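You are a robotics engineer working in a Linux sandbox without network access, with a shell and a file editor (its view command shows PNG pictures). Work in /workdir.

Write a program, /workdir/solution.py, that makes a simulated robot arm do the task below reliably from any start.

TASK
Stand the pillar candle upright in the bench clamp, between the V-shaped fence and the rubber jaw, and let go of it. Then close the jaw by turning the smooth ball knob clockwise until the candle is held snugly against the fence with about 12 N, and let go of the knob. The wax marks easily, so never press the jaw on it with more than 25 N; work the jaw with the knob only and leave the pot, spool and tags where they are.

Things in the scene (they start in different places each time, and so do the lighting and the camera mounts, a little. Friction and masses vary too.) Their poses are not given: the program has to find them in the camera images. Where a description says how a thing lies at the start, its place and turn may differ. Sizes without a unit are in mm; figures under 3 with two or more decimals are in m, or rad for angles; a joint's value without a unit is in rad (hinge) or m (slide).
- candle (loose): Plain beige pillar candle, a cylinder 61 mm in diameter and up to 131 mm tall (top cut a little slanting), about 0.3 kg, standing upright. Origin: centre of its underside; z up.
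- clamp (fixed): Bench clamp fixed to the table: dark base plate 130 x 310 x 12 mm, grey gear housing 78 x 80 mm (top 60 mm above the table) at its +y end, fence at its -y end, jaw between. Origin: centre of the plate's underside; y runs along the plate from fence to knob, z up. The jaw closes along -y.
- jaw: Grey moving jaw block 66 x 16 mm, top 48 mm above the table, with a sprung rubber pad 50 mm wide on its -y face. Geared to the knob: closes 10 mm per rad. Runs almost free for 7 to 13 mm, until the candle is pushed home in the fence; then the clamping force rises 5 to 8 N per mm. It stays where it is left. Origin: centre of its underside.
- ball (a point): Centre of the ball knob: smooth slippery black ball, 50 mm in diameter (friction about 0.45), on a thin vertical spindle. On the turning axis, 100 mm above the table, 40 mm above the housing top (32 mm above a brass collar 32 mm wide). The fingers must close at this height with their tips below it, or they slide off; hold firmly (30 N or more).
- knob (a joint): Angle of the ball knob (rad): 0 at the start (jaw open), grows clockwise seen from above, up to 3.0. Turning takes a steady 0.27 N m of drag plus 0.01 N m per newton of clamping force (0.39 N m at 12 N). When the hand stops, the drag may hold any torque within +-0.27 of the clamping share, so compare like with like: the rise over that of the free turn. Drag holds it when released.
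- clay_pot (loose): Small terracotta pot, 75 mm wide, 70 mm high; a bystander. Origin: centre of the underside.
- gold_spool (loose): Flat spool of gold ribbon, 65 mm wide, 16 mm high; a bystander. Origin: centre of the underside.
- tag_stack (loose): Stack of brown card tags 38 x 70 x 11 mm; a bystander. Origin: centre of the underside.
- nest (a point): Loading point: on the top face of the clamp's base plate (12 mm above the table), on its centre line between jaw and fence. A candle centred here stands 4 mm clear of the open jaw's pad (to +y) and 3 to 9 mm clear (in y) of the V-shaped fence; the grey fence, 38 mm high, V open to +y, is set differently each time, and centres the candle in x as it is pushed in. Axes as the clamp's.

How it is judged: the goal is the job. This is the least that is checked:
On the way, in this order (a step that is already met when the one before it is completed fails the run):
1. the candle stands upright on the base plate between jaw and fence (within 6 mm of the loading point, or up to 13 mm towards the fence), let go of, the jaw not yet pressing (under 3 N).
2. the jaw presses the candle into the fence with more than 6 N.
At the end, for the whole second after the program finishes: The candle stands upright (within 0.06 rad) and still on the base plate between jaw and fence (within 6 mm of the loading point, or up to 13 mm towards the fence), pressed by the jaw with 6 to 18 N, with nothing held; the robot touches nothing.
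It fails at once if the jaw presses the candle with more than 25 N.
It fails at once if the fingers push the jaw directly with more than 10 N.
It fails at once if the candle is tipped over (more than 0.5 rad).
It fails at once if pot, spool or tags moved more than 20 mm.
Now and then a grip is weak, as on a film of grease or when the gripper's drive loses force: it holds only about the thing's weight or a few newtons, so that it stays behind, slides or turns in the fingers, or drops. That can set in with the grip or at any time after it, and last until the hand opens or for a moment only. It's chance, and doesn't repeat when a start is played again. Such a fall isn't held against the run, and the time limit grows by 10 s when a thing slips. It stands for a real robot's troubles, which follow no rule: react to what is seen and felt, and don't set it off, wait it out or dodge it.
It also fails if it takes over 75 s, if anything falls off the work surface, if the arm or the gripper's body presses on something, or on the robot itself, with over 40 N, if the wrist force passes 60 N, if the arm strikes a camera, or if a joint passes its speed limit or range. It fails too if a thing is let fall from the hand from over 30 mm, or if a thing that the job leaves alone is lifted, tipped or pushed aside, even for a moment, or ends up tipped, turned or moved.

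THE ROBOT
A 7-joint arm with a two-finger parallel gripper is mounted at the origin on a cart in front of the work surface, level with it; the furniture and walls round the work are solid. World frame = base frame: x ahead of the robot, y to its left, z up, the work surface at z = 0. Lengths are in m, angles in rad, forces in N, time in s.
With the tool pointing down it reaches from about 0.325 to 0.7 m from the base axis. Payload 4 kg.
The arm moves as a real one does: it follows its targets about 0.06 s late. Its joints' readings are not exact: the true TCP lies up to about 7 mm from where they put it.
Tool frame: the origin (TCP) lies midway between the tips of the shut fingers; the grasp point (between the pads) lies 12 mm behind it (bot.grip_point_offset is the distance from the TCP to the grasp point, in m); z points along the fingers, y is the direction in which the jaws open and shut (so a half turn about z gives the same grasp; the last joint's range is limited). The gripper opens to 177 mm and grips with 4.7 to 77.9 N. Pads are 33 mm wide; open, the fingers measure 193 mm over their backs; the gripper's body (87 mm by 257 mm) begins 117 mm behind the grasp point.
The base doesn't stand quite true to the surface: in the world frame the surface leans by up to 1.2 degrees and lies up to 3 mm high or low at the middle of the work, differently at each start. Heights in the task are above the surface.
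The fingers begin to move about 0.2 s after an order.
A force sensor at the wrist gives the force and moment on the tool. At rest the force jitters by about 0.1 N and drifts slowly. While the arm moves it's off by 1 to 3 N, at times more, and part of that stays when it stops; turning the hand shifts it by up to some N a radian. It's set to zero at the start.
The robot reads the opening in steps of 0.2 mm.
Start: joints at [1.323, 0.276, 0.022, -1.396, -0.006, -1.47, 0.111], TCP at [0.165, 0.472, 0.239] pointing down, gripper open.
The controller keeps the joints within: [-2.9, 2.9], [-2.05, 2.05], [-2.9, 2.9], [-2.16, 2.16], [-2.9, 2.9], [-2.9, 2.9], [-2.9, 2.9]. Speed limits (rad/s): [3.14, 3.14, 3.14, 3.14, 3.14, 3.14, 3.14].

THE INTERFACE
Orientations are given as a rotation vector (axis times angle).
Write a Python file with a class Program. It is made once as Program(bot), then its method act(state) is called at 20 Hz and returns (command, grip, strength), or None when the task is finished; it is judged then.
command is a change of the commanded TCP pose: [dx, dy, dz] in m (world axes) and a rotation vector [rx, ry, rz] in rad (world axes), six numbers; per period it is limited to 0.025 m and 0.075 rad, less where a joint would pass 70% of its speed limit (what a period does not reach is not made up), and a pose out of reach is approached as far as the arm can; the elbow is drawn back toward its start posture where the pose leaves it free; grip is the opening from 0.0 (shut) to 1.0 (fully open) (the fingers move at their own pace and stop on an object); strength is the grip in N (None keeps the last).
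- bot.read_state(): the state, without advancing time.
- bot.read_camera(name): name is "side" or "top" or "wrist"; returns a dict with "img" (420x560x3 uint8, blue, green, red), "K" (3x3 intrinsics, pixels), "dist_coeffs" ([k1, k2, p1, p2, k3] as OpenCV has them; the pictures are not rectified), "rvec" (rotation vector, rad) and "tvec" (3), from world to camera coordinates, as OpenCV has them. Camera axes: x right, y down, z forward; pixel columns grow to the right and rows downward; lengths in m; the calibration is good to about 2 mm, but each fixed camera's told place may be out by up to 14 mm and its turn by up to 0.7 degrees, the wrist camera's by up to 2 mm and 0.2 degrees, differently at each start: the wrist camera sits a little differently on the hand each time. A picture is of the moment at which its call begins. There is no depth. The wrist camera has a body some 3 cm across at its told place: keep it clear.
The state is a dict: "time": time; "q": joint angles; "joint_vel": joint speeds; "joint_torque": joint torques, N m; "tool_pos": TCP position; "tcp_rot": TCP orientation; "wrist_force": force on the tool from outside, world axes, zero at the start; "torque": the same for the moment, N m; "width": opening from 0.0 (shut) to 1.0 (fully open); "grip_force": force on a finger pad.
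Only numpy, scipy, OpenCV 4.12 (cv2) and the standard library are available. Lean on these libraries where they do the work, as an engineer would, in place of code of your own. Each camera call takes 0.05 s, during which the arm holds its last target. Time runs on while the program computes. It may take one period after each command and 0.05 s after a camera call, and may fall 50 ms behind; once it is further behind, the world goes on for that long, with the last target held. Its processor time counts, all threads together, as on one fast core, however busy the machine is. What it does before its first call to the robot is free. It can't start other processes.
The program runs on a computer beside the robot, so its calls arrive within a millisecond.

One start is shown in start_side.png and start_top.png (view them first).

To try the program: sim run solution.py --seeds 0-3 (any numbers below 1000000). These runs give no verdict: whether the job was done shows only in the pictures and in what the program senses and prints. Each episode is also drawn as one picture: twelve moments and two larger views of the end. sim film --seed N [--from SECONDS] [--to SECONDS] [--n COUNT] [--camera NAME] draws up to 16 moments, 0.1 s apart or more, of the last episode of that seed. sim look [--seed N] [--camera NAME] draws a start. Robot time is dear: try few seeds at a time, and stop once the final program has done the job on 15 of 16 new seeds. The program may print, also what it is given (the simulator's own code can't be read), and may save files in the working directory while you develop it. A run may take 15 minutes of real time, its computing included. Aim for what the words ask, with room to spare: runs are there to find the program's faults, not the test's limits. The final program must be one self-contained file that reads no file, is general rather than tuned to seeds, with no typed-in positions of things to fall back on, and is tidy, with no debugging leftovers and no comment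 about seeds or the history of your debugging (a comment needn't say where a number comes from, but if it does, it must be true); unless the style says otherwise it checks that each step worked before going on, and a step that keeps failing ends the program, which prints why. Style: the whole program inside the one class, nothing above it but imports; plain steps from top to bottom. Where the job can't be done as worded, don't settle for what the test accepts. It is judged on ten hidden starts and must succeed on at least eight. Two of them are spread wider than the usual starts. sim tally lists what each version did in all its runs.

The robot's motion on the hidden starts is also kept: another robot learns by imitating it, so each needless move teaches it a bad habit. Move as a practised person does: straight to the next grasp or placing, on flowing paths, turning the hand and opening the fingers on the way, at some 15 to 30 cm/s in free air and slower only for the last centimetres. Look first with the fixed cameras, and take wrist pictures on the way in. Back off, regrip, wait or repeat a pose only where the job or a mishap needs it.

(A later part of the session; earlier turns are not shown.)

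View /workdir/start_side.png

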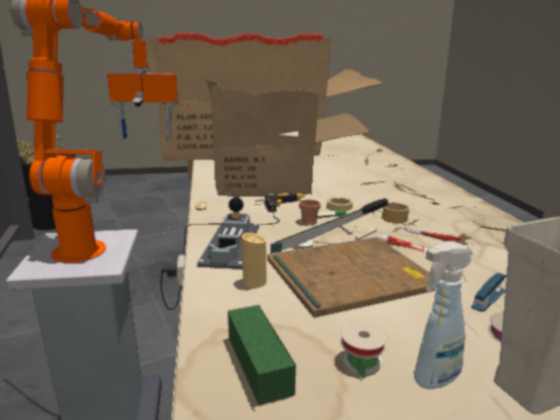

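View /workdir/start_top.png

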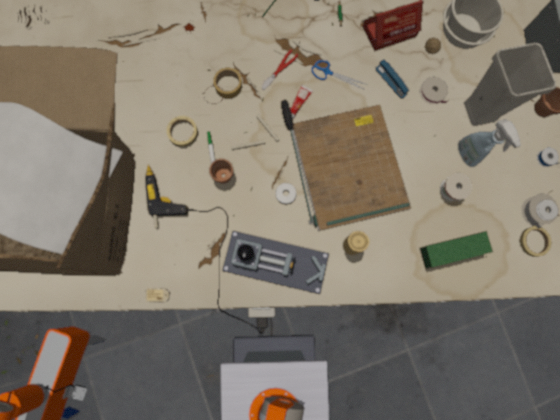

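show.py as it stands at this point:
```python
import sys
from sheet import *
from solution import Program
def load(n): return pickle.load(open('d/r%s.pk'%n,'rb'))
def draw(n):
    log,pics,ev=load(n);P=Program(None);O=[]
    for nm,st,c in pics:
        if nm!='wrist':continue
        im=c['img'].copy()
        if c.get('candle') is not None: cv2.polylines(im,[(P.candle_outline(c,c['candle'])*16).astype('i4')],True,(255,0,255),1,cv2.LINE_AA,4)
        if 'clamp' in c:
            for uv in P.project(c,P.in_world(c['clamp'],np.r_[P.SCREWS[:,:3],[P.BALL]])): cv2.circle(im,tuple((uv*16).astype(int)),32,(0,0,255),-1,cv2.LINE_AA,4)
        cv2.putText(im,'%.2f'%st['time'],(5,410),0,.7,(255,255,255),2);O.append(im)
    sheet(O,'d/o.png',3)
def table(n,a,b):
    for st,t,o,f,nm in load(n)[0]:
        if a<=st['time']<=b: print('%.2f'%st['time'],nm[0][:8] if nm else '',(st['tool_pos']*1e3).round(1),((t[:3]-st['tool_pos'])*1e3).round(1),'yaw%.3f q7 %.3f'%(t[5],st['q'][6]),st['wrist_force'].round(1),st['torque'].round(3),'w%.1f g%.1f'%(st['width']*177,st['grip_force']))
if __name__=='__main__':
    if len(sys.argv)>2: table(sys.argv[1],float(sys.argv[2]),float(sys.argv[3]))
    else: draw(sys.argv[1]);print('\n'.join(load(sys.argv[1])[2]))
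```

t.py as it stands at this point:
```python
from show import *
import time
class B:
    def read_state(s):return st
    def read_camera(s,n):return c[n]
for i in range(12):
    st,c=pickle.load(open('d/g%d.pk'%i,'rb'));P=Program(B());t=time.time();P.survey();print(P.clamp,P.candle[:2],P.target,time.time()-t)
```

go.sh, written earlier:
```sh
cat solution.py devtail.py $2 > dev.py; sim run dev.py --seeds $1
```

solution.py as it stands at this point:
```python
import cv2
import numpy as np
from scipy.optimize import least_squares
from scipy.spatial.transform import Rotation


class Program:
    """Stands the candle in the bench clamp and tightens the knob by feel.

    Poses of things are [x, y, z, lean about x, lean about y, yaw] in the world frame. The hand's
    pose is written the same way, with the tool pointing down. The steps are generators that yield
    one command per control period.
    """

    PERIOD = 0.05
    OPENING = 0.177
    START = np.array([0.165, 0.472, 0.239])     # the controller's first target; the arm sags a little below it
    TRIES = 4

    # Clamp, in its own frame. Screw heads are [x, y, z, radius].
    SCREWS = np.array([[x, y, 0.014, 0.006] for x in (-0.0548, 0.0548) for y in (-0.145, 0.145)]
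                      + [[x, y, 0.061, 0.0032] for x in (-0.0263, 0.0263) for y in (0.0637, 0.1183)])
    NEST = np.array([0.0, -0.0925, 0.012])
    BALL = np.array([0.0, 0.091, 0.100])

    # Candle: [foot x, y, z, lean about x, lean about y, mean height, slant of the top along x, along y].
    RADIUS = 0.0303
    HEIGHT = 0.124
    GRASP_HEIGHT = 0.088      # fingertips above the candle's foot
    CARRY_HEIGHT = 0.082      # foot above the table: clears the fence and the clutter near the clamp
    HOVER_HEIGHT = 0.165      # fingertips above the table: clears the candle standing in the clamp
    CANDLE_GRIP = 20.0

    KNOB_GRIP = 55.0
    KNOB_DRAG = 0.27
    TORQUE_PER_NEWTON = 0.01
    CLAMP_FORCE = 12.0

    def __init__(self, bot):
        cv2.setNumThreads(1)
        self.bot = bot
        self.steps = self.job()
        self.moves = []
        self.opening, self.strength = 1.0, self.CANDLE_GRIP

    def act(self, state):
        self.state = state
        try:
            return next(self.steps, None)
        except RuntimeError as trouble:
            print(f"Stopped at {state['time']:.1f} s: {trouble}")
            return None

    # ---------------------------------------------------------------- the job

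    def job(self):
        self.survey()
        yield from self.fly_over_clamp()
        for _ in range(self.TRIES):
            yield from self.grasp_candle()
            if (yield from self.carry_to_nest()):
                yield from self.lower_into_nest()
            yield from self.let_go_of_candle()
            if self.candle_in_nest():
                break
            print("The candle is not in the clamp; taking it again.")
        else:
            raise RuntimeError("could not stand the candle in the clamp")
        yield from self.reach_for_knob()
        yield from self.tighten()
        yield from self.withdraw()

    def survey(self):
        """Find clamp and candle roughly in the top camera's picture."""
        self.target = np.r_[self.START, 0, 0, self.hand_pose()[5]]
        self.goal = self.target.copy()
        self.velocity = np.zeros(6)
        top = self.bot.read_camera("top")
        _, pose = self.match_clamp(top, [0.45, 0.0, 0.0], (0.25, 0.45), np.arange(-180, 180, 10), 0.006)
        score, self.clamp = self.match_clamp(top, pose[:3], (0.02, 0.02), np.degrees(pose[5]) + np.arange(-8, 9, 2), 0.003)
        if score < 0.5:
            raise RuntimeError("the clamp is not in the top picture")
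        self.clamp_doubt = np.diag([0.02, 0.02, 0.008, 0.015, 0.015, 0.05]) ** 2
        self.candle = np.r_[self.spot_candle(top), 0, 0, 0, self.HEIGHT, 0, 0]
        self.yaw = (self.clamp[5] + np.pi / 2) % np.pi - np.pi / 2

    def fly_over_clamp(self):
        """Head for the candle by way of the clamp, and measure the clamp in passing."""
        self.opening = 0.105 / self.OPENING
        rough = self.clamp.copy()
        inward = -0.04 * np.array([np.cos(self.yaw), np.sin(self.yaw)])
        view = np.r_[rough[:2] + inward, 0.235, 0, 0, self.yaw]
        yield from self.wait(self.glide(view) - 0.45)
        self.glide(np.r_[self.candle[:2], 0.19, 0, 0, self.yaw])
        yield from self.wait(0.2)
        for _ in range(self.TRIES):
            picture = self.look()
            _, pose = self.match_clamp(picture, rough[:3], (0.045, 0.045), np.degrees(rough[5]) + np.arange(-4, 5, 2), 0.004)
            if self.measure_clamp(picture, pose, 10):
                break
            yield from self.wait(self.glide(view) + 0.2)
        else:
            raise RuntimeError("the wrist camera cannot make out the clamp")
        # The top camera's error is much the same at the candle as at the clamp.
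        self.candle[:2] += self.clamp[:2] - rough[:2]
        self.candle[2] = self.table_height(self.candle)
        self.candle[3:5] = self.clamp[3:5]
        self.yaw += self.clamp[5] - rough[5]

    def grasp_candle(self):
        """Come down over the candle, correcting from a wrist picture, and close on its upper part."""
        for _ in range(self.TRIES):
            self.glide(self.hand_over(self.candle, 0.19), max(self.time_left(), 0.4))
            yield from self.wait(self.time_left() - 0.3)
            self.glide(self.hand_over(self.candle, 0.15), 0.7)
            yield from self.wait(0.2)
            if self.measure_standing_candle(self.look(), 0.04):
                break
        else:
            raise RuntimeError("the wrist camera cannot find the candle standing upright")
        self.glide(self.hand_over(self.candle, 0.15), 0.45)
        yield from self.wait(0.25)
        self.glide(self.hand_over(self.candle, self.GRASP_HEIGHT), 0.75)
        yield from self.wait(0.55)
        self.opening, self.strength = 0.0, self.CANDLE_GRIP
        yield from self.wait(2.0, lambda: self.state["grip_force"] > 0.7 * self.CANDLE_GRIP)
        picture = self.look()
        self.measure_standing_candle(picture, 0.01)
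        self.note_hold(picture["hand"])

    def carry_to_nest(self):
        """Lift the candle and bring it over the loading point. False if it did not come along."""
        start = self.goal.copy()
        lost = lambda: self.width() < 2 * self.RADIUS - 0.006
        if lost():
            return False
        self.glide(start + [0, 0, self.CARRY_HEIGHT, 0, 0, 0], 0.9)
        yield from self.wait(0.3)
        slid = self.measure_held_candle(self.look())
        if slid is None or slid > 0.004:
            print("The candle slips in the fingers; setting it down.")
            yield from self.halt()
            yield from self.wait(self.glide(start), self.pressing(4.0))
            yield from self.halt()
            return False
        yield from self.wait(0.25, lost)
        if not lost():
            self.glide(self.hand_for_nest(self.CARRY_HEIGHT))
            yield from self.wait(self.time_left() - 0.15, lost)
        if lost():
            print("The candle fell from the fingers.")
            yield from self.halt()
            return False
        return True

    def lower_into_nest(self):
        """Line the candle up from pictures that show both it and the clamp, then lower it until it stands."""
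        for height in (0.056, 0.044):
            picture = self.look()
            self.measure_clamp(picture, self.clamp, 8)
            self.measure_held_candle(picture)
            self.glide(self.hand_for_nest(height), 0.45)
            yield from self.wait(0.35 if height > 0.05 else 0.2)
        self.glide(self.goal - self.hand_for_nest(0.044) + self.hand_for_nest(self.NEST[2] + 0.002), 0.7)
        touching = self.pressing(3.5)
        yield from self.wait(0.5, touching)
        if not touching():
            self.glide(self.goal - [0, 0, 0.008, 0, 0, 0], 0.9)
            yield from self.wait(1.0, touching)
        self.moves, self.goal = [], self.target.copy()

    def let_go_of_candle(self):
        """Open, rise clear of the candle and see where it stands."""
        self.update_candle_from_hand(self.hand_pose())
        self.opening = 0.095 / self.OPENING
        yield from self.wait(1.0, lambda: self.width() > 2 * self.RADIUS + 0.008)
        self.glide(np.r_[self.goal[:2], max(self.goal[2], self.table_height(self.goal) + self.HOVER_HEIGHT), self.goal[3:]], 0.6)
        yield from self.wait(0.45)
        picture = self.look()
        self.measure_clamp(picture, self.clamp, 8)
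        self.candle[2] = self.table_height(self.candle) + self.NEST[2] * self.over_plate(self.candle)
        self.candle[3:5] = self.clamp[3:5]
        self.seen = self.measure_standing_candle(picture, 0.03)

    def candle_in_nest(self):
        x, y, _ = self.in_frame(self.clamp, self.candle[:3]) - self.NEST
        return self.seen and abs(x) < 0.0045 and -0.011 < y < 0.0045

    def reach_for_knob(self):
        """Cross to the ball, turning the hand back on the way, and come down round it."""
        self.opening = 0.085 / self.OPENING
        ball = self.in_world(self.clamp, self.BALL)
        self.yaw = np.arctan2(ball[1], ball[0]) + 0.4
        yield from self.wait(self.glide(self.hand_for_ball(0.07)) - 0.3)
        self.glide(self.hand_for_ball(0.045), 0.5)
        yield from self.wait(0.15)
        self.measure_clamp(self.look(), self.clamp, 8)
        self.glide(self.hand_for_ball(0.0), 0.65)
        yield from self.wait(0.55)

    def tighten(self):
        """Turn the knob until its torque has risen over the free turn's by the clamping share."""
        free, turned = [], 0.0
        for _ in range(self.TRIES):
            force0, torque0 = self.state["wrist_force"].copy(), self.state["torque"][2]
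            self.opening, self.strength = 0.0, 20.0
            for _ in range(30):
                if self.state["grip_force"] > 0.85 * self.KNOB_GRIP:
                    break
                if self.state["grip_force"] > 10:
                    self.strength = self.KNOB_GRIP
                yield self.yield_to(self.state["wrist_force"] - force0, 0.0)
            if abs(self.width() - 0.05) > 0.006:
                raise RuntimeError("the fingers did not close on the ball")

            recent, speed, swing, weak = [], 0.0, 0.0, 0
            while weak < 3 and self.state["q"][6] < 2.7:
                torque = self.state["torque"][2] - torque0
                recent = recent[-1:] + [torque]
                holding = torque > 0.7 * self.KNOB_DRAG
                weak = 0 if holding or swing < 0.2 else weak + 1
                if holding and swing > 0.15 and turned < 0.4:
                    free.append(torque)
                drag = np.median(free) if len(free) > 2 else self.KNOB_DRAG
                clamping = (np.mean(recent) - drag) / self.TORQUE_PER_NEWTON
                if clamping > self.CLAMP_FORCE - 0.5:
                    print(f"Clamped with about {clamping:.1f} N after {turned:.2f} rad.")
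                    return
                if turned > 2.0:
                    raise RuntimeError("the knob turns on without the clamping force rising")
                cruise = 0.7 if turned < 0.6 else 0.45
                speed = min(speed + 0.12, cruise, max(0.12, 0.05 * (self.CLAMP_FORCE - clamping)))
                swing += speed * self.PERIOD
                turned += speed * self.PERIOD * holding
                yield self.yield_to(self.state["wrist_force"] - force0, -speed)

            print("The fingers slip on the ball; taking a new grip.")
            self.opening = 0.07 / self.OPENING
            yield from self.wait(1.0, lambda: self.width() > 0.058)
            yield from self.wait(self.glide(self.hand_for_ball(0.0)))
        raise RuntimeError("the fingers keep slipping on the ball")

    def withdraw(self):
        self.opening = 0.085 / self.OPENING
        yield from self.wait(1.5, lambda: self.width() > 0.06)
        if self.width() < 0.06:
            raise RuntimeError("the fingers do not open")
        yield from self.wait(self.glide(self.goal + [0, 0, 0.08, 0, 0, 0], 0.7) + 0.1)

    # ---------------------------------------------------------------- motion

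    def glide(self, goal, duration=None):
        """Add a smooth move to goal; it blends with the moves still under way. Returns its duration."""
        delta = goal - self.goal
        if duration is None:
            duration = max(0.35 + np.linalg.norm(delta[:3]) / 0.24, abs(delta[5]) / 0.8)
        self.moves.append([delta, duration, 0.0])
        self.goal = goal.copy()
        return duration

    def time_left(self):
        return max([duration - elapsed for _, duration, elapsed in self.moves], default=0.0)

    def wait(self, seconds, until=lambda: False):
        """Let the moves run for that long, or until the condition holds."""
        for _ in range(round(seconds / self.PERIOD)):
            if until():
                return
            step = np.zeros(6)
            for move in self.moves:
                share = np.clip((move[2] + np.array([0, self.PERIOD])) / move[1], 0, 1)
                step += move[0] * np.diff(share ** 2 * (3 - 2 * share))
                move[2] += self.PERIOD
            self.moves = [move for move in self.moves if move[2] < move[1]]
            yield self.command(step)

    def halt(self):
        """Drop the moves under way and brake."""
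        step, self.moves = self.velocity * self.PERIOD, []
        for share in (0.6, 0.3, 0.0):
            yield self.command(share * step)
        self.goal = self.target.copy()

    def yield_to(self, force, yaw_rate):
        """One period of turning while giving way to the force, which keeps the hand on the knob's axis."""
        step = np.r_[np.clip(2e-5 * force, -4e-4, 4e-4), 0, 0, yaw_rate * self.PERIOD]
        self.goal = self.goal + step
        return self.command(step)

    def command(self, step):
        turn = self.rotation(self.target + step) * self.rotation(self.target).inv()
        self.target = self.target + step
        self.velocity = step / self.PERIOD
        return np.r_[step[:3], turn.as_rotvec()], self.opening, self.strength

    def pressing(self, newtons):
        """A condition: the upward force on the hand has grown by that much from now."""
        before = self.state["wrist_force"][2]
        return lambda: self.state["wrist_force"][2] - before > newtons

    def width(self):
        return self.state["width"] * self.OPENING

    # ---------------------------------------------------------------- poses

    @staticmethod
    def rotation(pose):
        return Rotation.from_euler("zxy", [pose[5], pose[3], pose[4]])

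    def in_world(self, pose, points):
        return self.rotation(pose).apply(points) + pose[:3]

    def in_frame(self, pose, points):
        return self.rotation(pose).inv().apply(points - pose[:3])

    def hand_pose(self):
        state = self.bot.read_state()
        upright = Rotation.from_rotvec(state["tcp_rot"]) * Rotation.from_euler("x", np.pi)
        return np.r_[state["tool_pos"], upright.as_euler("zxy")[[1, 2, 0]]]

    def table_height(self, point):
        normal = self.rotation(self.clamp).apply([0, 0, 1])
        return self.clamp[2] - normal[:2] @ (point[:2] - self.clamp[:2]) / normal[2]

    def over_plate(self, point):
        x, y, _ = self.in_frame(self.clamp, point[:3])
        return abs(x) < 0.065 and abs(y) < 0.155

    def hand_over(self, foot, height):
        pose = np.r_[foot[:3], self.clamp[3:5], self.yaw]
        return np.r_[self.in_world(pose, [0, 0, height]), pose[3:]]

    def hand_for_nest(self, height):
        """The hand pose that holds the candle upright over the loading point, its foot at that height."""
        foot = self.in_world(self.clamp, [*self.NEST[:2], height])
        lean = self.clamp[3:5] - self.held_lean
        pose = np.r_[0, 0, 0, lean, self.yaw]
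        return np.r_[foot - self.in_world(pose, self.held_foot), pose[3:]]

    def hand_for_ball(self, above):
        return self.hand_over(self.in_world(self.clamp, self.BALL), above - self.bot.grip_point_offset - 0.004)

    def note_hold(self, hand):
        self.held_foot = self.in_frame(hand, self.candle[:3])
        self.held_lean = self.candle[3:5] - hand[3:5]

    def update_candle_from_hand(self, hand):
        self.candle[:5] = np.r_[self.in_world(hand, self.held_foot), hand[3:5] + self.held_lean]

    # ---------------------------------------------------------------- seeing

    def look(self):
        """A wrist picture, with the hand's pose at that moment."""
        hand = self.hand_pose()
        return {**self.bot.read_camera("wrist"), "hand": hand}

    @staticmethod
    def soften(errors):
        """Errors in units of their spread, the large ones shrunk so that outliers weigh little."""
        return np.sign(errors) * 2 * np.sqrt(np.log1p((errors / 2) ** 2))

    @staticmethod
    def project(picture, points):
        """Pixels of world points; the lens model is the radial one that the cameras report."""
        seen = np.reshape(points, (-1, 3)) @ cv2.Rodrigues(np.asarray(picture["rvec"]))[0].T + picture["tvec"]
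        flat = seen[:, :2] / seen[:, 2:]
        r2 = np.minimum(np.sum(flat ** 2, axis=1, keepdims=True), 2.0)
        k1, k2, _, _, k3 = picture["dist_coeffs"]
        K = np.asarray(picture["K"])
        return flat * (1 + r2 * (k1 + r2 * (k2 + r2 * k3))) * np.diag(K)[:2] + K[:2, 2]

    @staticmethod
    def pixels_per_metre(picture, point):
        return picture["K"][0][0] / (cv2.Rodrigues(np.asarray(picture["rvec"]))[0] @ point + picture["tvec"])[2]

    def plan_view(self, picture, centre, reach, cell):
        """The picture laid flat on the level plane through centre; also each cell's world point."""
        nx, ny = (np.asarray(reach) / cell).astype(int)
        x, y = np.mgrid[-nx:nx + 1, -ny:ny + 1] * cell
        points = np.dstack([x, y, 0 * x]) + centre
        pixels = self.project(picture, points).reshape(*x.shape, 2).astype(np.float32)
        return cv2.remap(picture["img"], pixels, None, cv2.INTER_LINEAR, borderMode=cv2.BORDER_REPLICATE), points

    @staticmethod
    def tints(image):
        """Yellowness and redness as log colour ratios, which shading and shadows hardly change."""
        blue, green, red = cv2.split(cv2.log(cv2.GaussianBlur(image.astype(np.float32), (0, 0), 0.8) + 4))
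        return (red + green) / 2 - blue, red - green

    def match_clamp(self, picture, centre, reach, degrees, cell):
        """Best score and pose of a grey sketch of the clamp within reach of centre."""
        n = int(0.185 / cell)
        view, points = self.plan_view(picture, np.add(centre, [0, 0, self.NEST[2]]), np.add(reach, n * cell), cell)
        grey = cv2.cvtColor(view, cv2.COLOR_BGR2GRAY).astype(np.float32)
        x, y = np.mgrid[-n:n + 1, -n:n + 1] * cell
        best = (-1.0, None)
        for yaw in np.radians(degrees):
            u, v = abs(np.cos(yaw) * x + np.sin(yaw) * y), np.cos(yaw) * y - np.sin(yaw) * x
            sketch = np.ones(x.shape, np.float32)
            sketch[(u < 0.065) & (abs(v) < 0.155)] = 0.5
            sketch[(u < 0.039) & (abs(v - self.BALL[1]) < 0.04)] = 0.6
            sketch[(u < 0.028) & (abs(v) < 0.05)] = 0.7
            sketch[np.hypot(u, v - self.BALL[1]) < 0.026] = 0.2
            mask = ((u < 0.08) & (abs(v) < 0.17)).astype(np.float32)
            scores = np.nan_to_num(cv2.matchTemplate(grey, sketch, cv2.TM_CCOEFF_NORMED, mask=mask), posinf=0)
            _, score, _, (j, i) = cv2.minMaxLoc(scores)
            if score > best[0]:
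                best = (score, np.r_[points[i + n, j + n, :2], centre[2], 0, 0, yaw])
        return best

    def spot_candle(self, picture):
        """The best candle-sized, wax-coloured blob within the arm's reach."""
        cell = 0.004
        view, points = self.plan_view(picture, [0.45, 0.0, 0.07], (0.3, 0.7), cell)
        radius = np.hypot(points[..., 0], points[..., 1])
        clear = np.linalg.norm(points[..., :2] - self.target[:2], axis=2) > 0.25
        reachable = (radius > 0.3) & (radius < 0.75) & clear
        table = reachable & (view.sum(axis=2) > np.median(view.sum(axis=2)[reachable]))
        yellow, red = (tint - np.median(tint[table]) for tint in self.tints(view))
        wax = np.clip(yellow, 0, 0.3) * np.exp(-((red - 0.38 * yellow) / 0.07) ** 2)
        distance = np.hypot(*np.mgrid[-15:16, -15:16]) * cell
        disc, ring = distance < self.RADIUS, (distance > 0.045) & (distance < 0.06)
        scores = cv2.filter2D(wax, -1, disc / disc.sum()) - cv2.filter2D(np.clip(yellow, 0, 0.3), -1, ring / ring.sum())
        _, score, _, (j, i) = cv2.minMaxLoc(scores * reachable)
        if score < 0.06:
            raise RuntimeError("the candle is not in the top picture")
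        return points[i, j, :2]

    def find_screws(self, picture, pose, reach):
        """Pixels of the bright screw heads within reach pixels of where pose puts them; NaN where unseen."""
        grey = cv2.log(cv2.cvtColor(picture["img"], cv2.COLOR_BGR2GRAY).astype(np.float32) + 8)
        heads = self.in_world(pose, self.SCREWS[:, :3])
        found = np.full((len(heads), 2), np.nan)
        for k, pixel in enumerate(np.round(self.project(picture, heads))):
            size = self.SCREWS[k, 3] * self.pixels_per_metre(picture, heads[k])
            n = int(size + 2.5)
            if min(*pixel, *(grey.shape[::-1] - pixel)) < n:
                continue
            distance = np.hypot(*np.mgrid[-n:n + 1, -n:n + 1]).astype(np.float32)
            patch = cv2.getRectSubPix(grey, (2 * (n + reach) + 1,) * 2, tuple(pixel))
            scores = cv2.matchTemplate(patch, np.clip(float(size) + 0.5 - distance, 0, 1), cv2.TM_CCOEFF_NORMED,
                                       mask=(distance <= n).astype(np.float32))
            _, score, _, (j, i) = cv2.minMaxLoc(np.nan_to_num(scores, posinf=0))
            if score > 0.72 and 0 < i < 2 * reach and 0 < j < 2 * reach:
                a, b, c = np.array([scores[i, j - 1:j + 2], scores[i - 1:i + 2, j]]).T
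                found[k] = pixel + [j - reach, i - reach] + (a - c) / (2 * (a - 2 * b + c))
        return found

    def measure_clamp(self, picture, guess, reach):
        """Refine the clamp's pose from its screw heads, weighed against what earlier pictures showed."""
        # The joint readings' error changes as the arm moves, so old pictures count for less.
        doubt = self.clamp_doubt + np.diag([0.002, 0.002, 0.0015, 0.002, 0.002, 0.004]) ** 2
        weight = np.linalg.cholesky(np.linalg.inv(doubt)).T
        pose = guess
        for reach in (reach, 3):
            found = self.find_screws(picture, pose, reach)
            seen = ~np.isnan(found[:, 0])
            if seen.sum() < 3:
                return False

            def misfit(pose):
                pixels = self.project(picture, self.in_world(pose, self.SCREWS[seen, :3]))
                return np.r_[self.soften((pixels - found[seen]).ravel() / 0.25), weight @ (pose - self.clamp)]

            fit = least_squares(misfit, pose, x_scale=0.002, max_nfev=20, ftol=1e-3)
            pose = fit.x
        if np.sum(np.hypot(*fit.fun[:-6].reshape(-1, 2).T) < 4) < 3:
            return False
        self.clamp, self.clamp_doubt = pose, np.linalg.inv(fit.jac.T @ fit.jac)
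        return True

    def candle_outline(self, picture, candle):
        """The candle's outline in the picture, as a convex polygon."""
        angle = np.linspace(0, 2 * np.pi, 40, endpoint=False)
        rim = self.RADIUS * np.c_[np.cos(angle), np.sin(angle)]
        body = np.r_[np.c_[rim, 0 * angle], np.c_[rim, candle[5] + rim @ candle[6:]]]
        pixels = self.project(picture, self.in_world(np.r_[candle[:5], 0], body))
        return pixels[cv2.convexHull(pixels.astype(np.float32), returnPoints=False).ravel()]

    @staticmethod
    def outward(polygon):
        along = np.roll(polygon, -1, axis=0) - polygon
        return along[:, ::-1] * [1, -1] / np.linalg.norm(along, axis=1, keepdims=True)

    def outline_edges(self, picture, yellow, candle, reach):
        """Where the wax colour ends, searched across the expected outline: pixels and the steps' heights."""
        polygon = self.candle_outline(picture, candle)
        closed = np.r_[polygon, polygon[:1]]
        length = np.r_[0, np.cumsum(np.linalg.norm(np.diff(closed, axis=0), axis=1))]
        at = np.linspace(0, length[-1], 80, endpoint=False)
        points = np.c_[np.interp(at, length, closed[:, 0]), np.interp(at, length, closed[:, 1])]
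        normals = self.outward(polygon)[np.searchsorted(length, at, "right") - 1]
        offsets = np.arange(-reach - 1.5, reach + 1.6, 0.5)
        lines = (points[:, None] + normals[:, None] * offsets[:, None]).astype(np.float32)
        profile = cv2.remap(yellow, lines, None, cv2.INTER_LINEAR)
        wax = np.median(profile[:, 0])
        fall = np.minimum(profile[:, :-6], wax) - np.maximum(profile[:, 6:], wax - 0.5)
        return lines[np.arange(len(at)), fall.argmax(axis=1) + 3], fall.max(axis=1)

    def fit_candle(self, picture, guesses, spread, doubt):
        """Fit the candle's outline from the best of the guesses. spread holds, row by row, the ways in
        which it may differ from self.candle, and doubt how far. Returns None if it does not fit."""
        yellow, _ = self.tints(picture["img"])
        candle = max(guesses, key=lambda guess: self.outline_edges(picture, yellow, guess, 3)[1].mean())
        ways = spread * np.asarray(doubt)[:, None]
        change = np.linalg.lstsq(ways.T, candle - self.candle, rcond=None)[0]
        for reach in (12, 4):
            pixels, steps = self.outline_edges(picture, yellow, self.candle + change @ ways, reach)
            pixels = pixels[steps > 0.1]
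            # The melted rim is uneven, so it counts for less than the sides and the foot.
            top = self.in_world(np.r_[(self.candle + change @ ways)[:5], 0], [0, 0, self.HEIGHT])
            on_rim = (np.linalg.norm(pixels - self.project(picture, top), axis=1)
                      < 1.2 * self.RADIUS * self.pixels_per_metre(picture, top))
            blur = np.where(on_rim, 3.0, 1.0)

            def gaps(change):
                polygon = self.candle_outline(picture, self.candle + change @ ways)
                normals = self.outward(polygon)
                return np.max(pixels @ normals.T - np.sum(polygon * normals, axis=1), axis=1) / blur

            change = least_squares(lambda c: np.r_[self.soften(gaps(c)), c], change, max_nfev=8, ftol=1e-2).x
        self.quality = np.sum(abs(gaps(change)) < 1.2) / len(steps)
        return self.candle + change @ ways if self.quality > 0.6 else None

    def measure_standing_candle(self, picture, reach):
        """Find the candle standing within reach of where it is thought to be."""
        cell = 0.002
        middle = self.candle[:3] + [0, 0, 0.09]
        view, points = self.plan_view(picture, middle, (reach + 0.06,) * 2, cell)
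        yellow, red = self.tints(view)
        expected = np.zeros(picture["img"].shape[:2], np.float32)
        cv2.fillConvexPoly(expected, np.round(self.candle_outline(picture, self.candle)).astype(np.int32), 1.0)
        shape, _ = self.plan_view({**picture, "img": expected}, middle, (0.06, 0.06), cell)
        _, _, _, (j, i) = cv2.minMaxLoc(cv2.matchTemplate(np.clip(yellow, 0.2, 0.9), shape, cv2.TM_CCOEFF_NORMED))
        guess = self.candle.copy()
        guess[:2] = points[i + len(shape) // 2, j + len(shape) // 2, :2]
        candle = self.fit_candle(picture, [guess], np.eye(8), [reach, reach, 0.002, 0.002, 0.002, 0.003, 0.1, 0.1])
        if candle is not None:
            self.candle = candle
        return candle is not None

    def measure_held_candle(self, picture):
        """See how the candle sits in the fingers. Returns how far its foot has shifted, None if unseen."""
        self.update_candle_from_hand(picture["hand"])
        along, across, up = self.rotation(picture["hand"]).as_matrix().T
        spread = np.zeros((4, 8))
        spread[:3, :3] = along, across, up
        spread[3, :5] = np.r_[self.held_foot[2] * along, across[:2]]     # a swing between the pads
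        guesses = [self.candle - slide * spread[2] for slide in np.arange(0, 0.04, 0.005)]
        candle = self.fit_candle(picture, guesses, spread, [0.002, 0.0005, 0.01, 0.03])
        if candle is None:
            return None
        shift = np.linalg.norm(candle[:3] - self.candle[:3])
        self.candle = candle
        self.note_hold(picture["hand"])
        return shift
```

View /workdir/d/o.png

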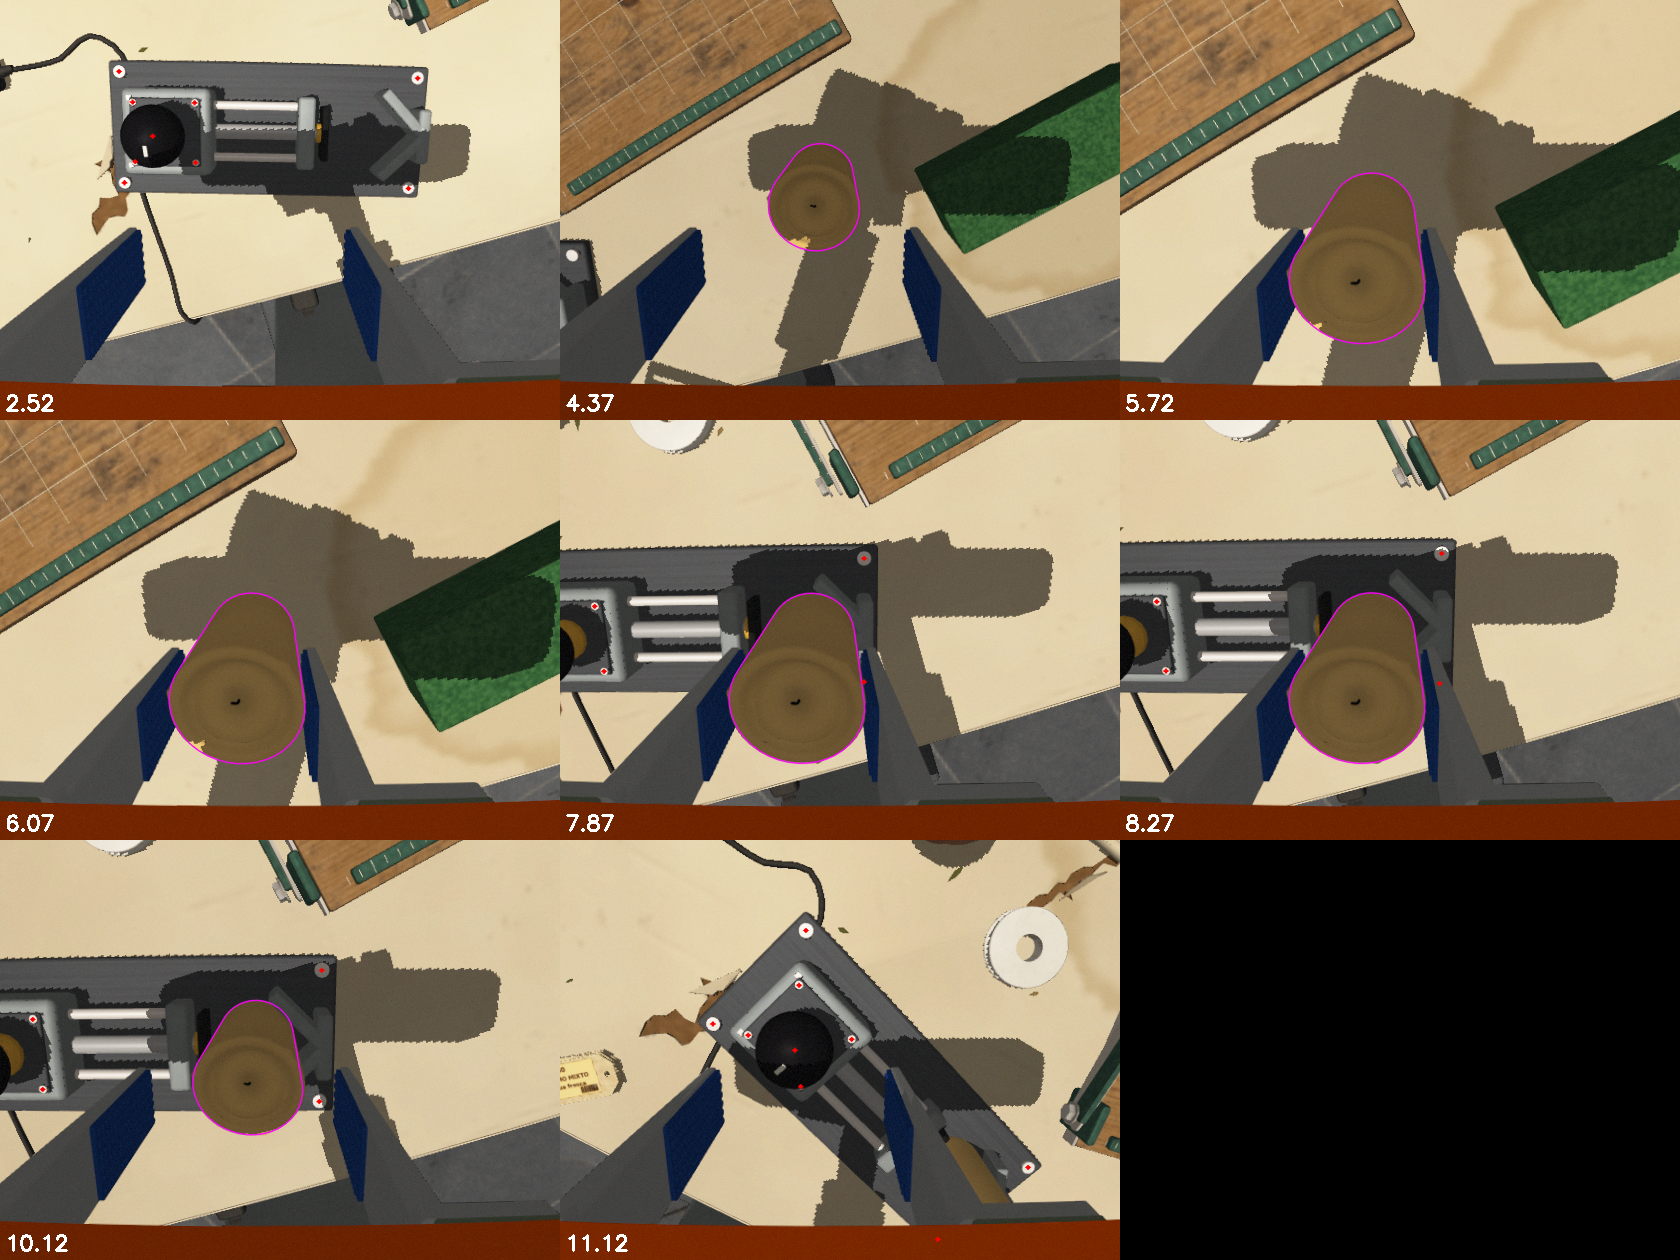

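```bash
cd /workdir; python3 - <<'E'
s=open('solution.py').read()
def R(a,b,n=1):
    global s
    assert s.count(a)>=1,a
    s=s.replace(a,b)
R('''            step = np.zeros(6)
            for move in self.moves:
                share = np.clip((move[2] + np.array([0, self.PERIOD])) / move[1], 0, 1)
                step += move[0] * np.diff(share ** 2 * (3 - 2 * share))
                move[2] += self.PERIOD
            self.moves = [move for move in self.moves if move[2] < move[1]]
            yield self.command(step)
''','''            yield self.command(self.advance())

    def advance(self):
        """This period's share of the moves under way."""
        step = np.zeros(6)
        for move in self.moves:
            share = np.clip((move[2] + np.array([0, self.PERIOD])) / move[1], 0, 1)
            step += move[0] * np.diff(share ** 2 * (3 - 2 * share))
            move[2] += self.PERIOD
        self.moves = [move for move in self.moves if move[2] < move[1]]
        return step
''')
R('''        self.goal = self.goal + step
        return self.command(step)''','''        self.goal = self.goal + step
        return self.command(step + self.advance())''')
R('GRASP_HEIGHT = 0.088','GRASP_HEIGHT = 0.092')
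R('self.CLAMP_FORCE - 0.5','self.CLAMP_FORCE - 1.0')
open('solution.py','w').write(s)
E
cat > t.py <<'E'
from show import *
def ray(c,uv):
    p,R=pos(c);d=R.T@np.r_[cv2.undistortPoints(np.array([[uv]],float),np.array(c['K']),np.array(c['dist_coeffs'])).ravel(),1];return p,d/np.linalg.norm(d)
def tri(L):
    A=0;b=0
    for c,uv in L:
        p,d=ray(c,uv);M=np.eye(3)-np.outer(d,d);A=A+M;b=b+M@p
    return np.linalg.solve(A,b)
P=[c for n,s,c in load(1)[1]][1:]
print(tri([(P[1],(407,252)),(P[2],(445,327)),(P[3],(440,311))]))
P=[c for s,c in pickle.load(open('d/e2.pk','rb'))[1]]
print(tri([(P[4],(998-560,542-420)),(P[5],(1519-1120,567-420)),(P[6],(421,992-840))]))
G=Program(None);O=[]
for i in (2,7,8,9):
  G.clamp=np.array([.442,-.043,-.009,-.006,-.009,-.2775]);G.clamp_doubt=np.diag([.005]*3+[.003]*3)**2
  G.measure_clamp(P[10],G.clamp,8);print(G.measure_clamp(P[i],G.clamp,8),G.in_frame(G.clamp,pos(P[i])[0]))
  for z in (.012,.04):
    X,Y=np.meshgrid(np.arange(.05,-.05,-.0002),np.arange(-.04,-.16,-.0002),indexing='ij')
    uv=G.project(P[i],G.in_world(G.clamp,np.c_[X.ravel(),Y.ravel(),np.full(X.size,z)])).reshape(X.shape+(2,)).astype('f4')
    o=cv2.remap(P[i]['img'],uv,None,cv2.INTER_CUBIC); o=((o/255.)**.5*255).astype('u1')[:500,:600].copy()
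    cv2.circle(o,(int(.0525/.0002),250),int(.0305/.0002),(0,255,0));cv2.line(o,(90,100),(90,400),(0,0,255));O.append(o)
sheet(O[:6],'d/o2.png',2)
E
python3 t.py; bash go.sh 1-8 | grep -v drawn
```

View /workdir/d/o2.png

```text
[ 0.4252 -0.4796  0.0637]
[ 0.4098 -0.4973 -0.0242]
True [ 0.0658 -0.0376  0.4711]
True [ 0.0612 -0.1173  0.4001]
True [ 0.0607 -0.1175  0.3446]
True [ 0.0612 -0.1175  0.4   ]
seed 1: ran (17.72 s, 0.17 s of it while the program computed)
  peaks (forces smoothed over 0.04 s; joint_speed as a share of its limit): {'wrist_N': 7.46, 'joint_speed': 0.22}
  printed:
    nest err mm [-0.1  0.2  1.5] True
    Clamped with about 11.1 N after 1.27 rad.
    saved 3
seed 2: ran (16.66 s, 0.16 s of it while the program computed)
  peaks (forces smoothed over 0.04 s; joint_speed as a share of its limit): {'wrist_N': 10.34, 'joint_speed': 0.23}
  printed:
    nest err mm [-0.4 -0.6  1.6] True
    Clamped with about 11.2 N after 1.11 rad.
    saved 4
seed 3: ran (16.81 s, 0.16 s of it while the program computed)
  peaks (forces smoothed over 0.04 s; joint_speed as a share of its limit): {'wrist_N': 5.13, 'joint_speed': 0.23}
  printed:
    nest err mm [0.7 0.4 0.5] True
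    Clamped with about 11.2 N after 1.28 rad.
    saved 2
seed 4: ran (20.56 s, 0.16 s of it while the program computed)
  peaks (forces smoothed over 0.04 s; joint_speed as a share of its limit): {'wrist_N': 42.15, 'joint_speed': 0.23}
  printed:
    The candle slips in the fingers; setting it down.
    nest err mm [ -47.6 -300.6  -10.5] False
    The candle is not in the clamp; taking it again.
    nest err mm [0.8 0.4 0.9] True
    Clamped with about 11.3 N after 1.35 rad.
    saved 5
seed 5: ran (17.61 s, 0.16 s of it while the program computed)
  peaks (forces smoothed over 0.04 s; joint_speed as a share of its limit): {'wrist_N': 8.18, 'joint_speed': 0.24}
  printed:
    nest err mm [0.5 0.2 0.6] True
    Clamped with about 11.4 N after 1.31 rad.
    saved 6
seed 6: ran (17.11 s, 0.16 s of it while the program computed)
  peaks (forces smoothed over 0.04 s; joint_speed as a share of its limit): {'wrist_N': 5.62, 'joint_speed': 0.22}
  printed:
    nest err mm [0.3 0.4 0.1] True
    Clamped with about 11.1 N after 1.12 rad.
    saved 7
seed 7: ran (17.37 s, 0.17 s of it while the program computed)
  peaks (forces smoothed over 0.04 s; joint_speed as a share of its limit): {'wrist_N': 11.59, 'joint_speed': 0.24}
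  printed:
    nest err mm [ 0.5 -0.7  0.8] True
    Clamped with about 11.1 N after 0.98 rad.
    saved 8
seed 8: ran (18.26 s, 0.16 s of it while the program computed)
  peaks (forces smoothed over 0.04 s; joint_speed as a share of its limit): {'wrist_N': 6.94, 'joint_speed': 0.25}
  printed:
    nest err mm [ 0.  -0.7  1.1] True
    Clamped with about 11.1 N after 1.32 rad.
    saved 9
8 run
```

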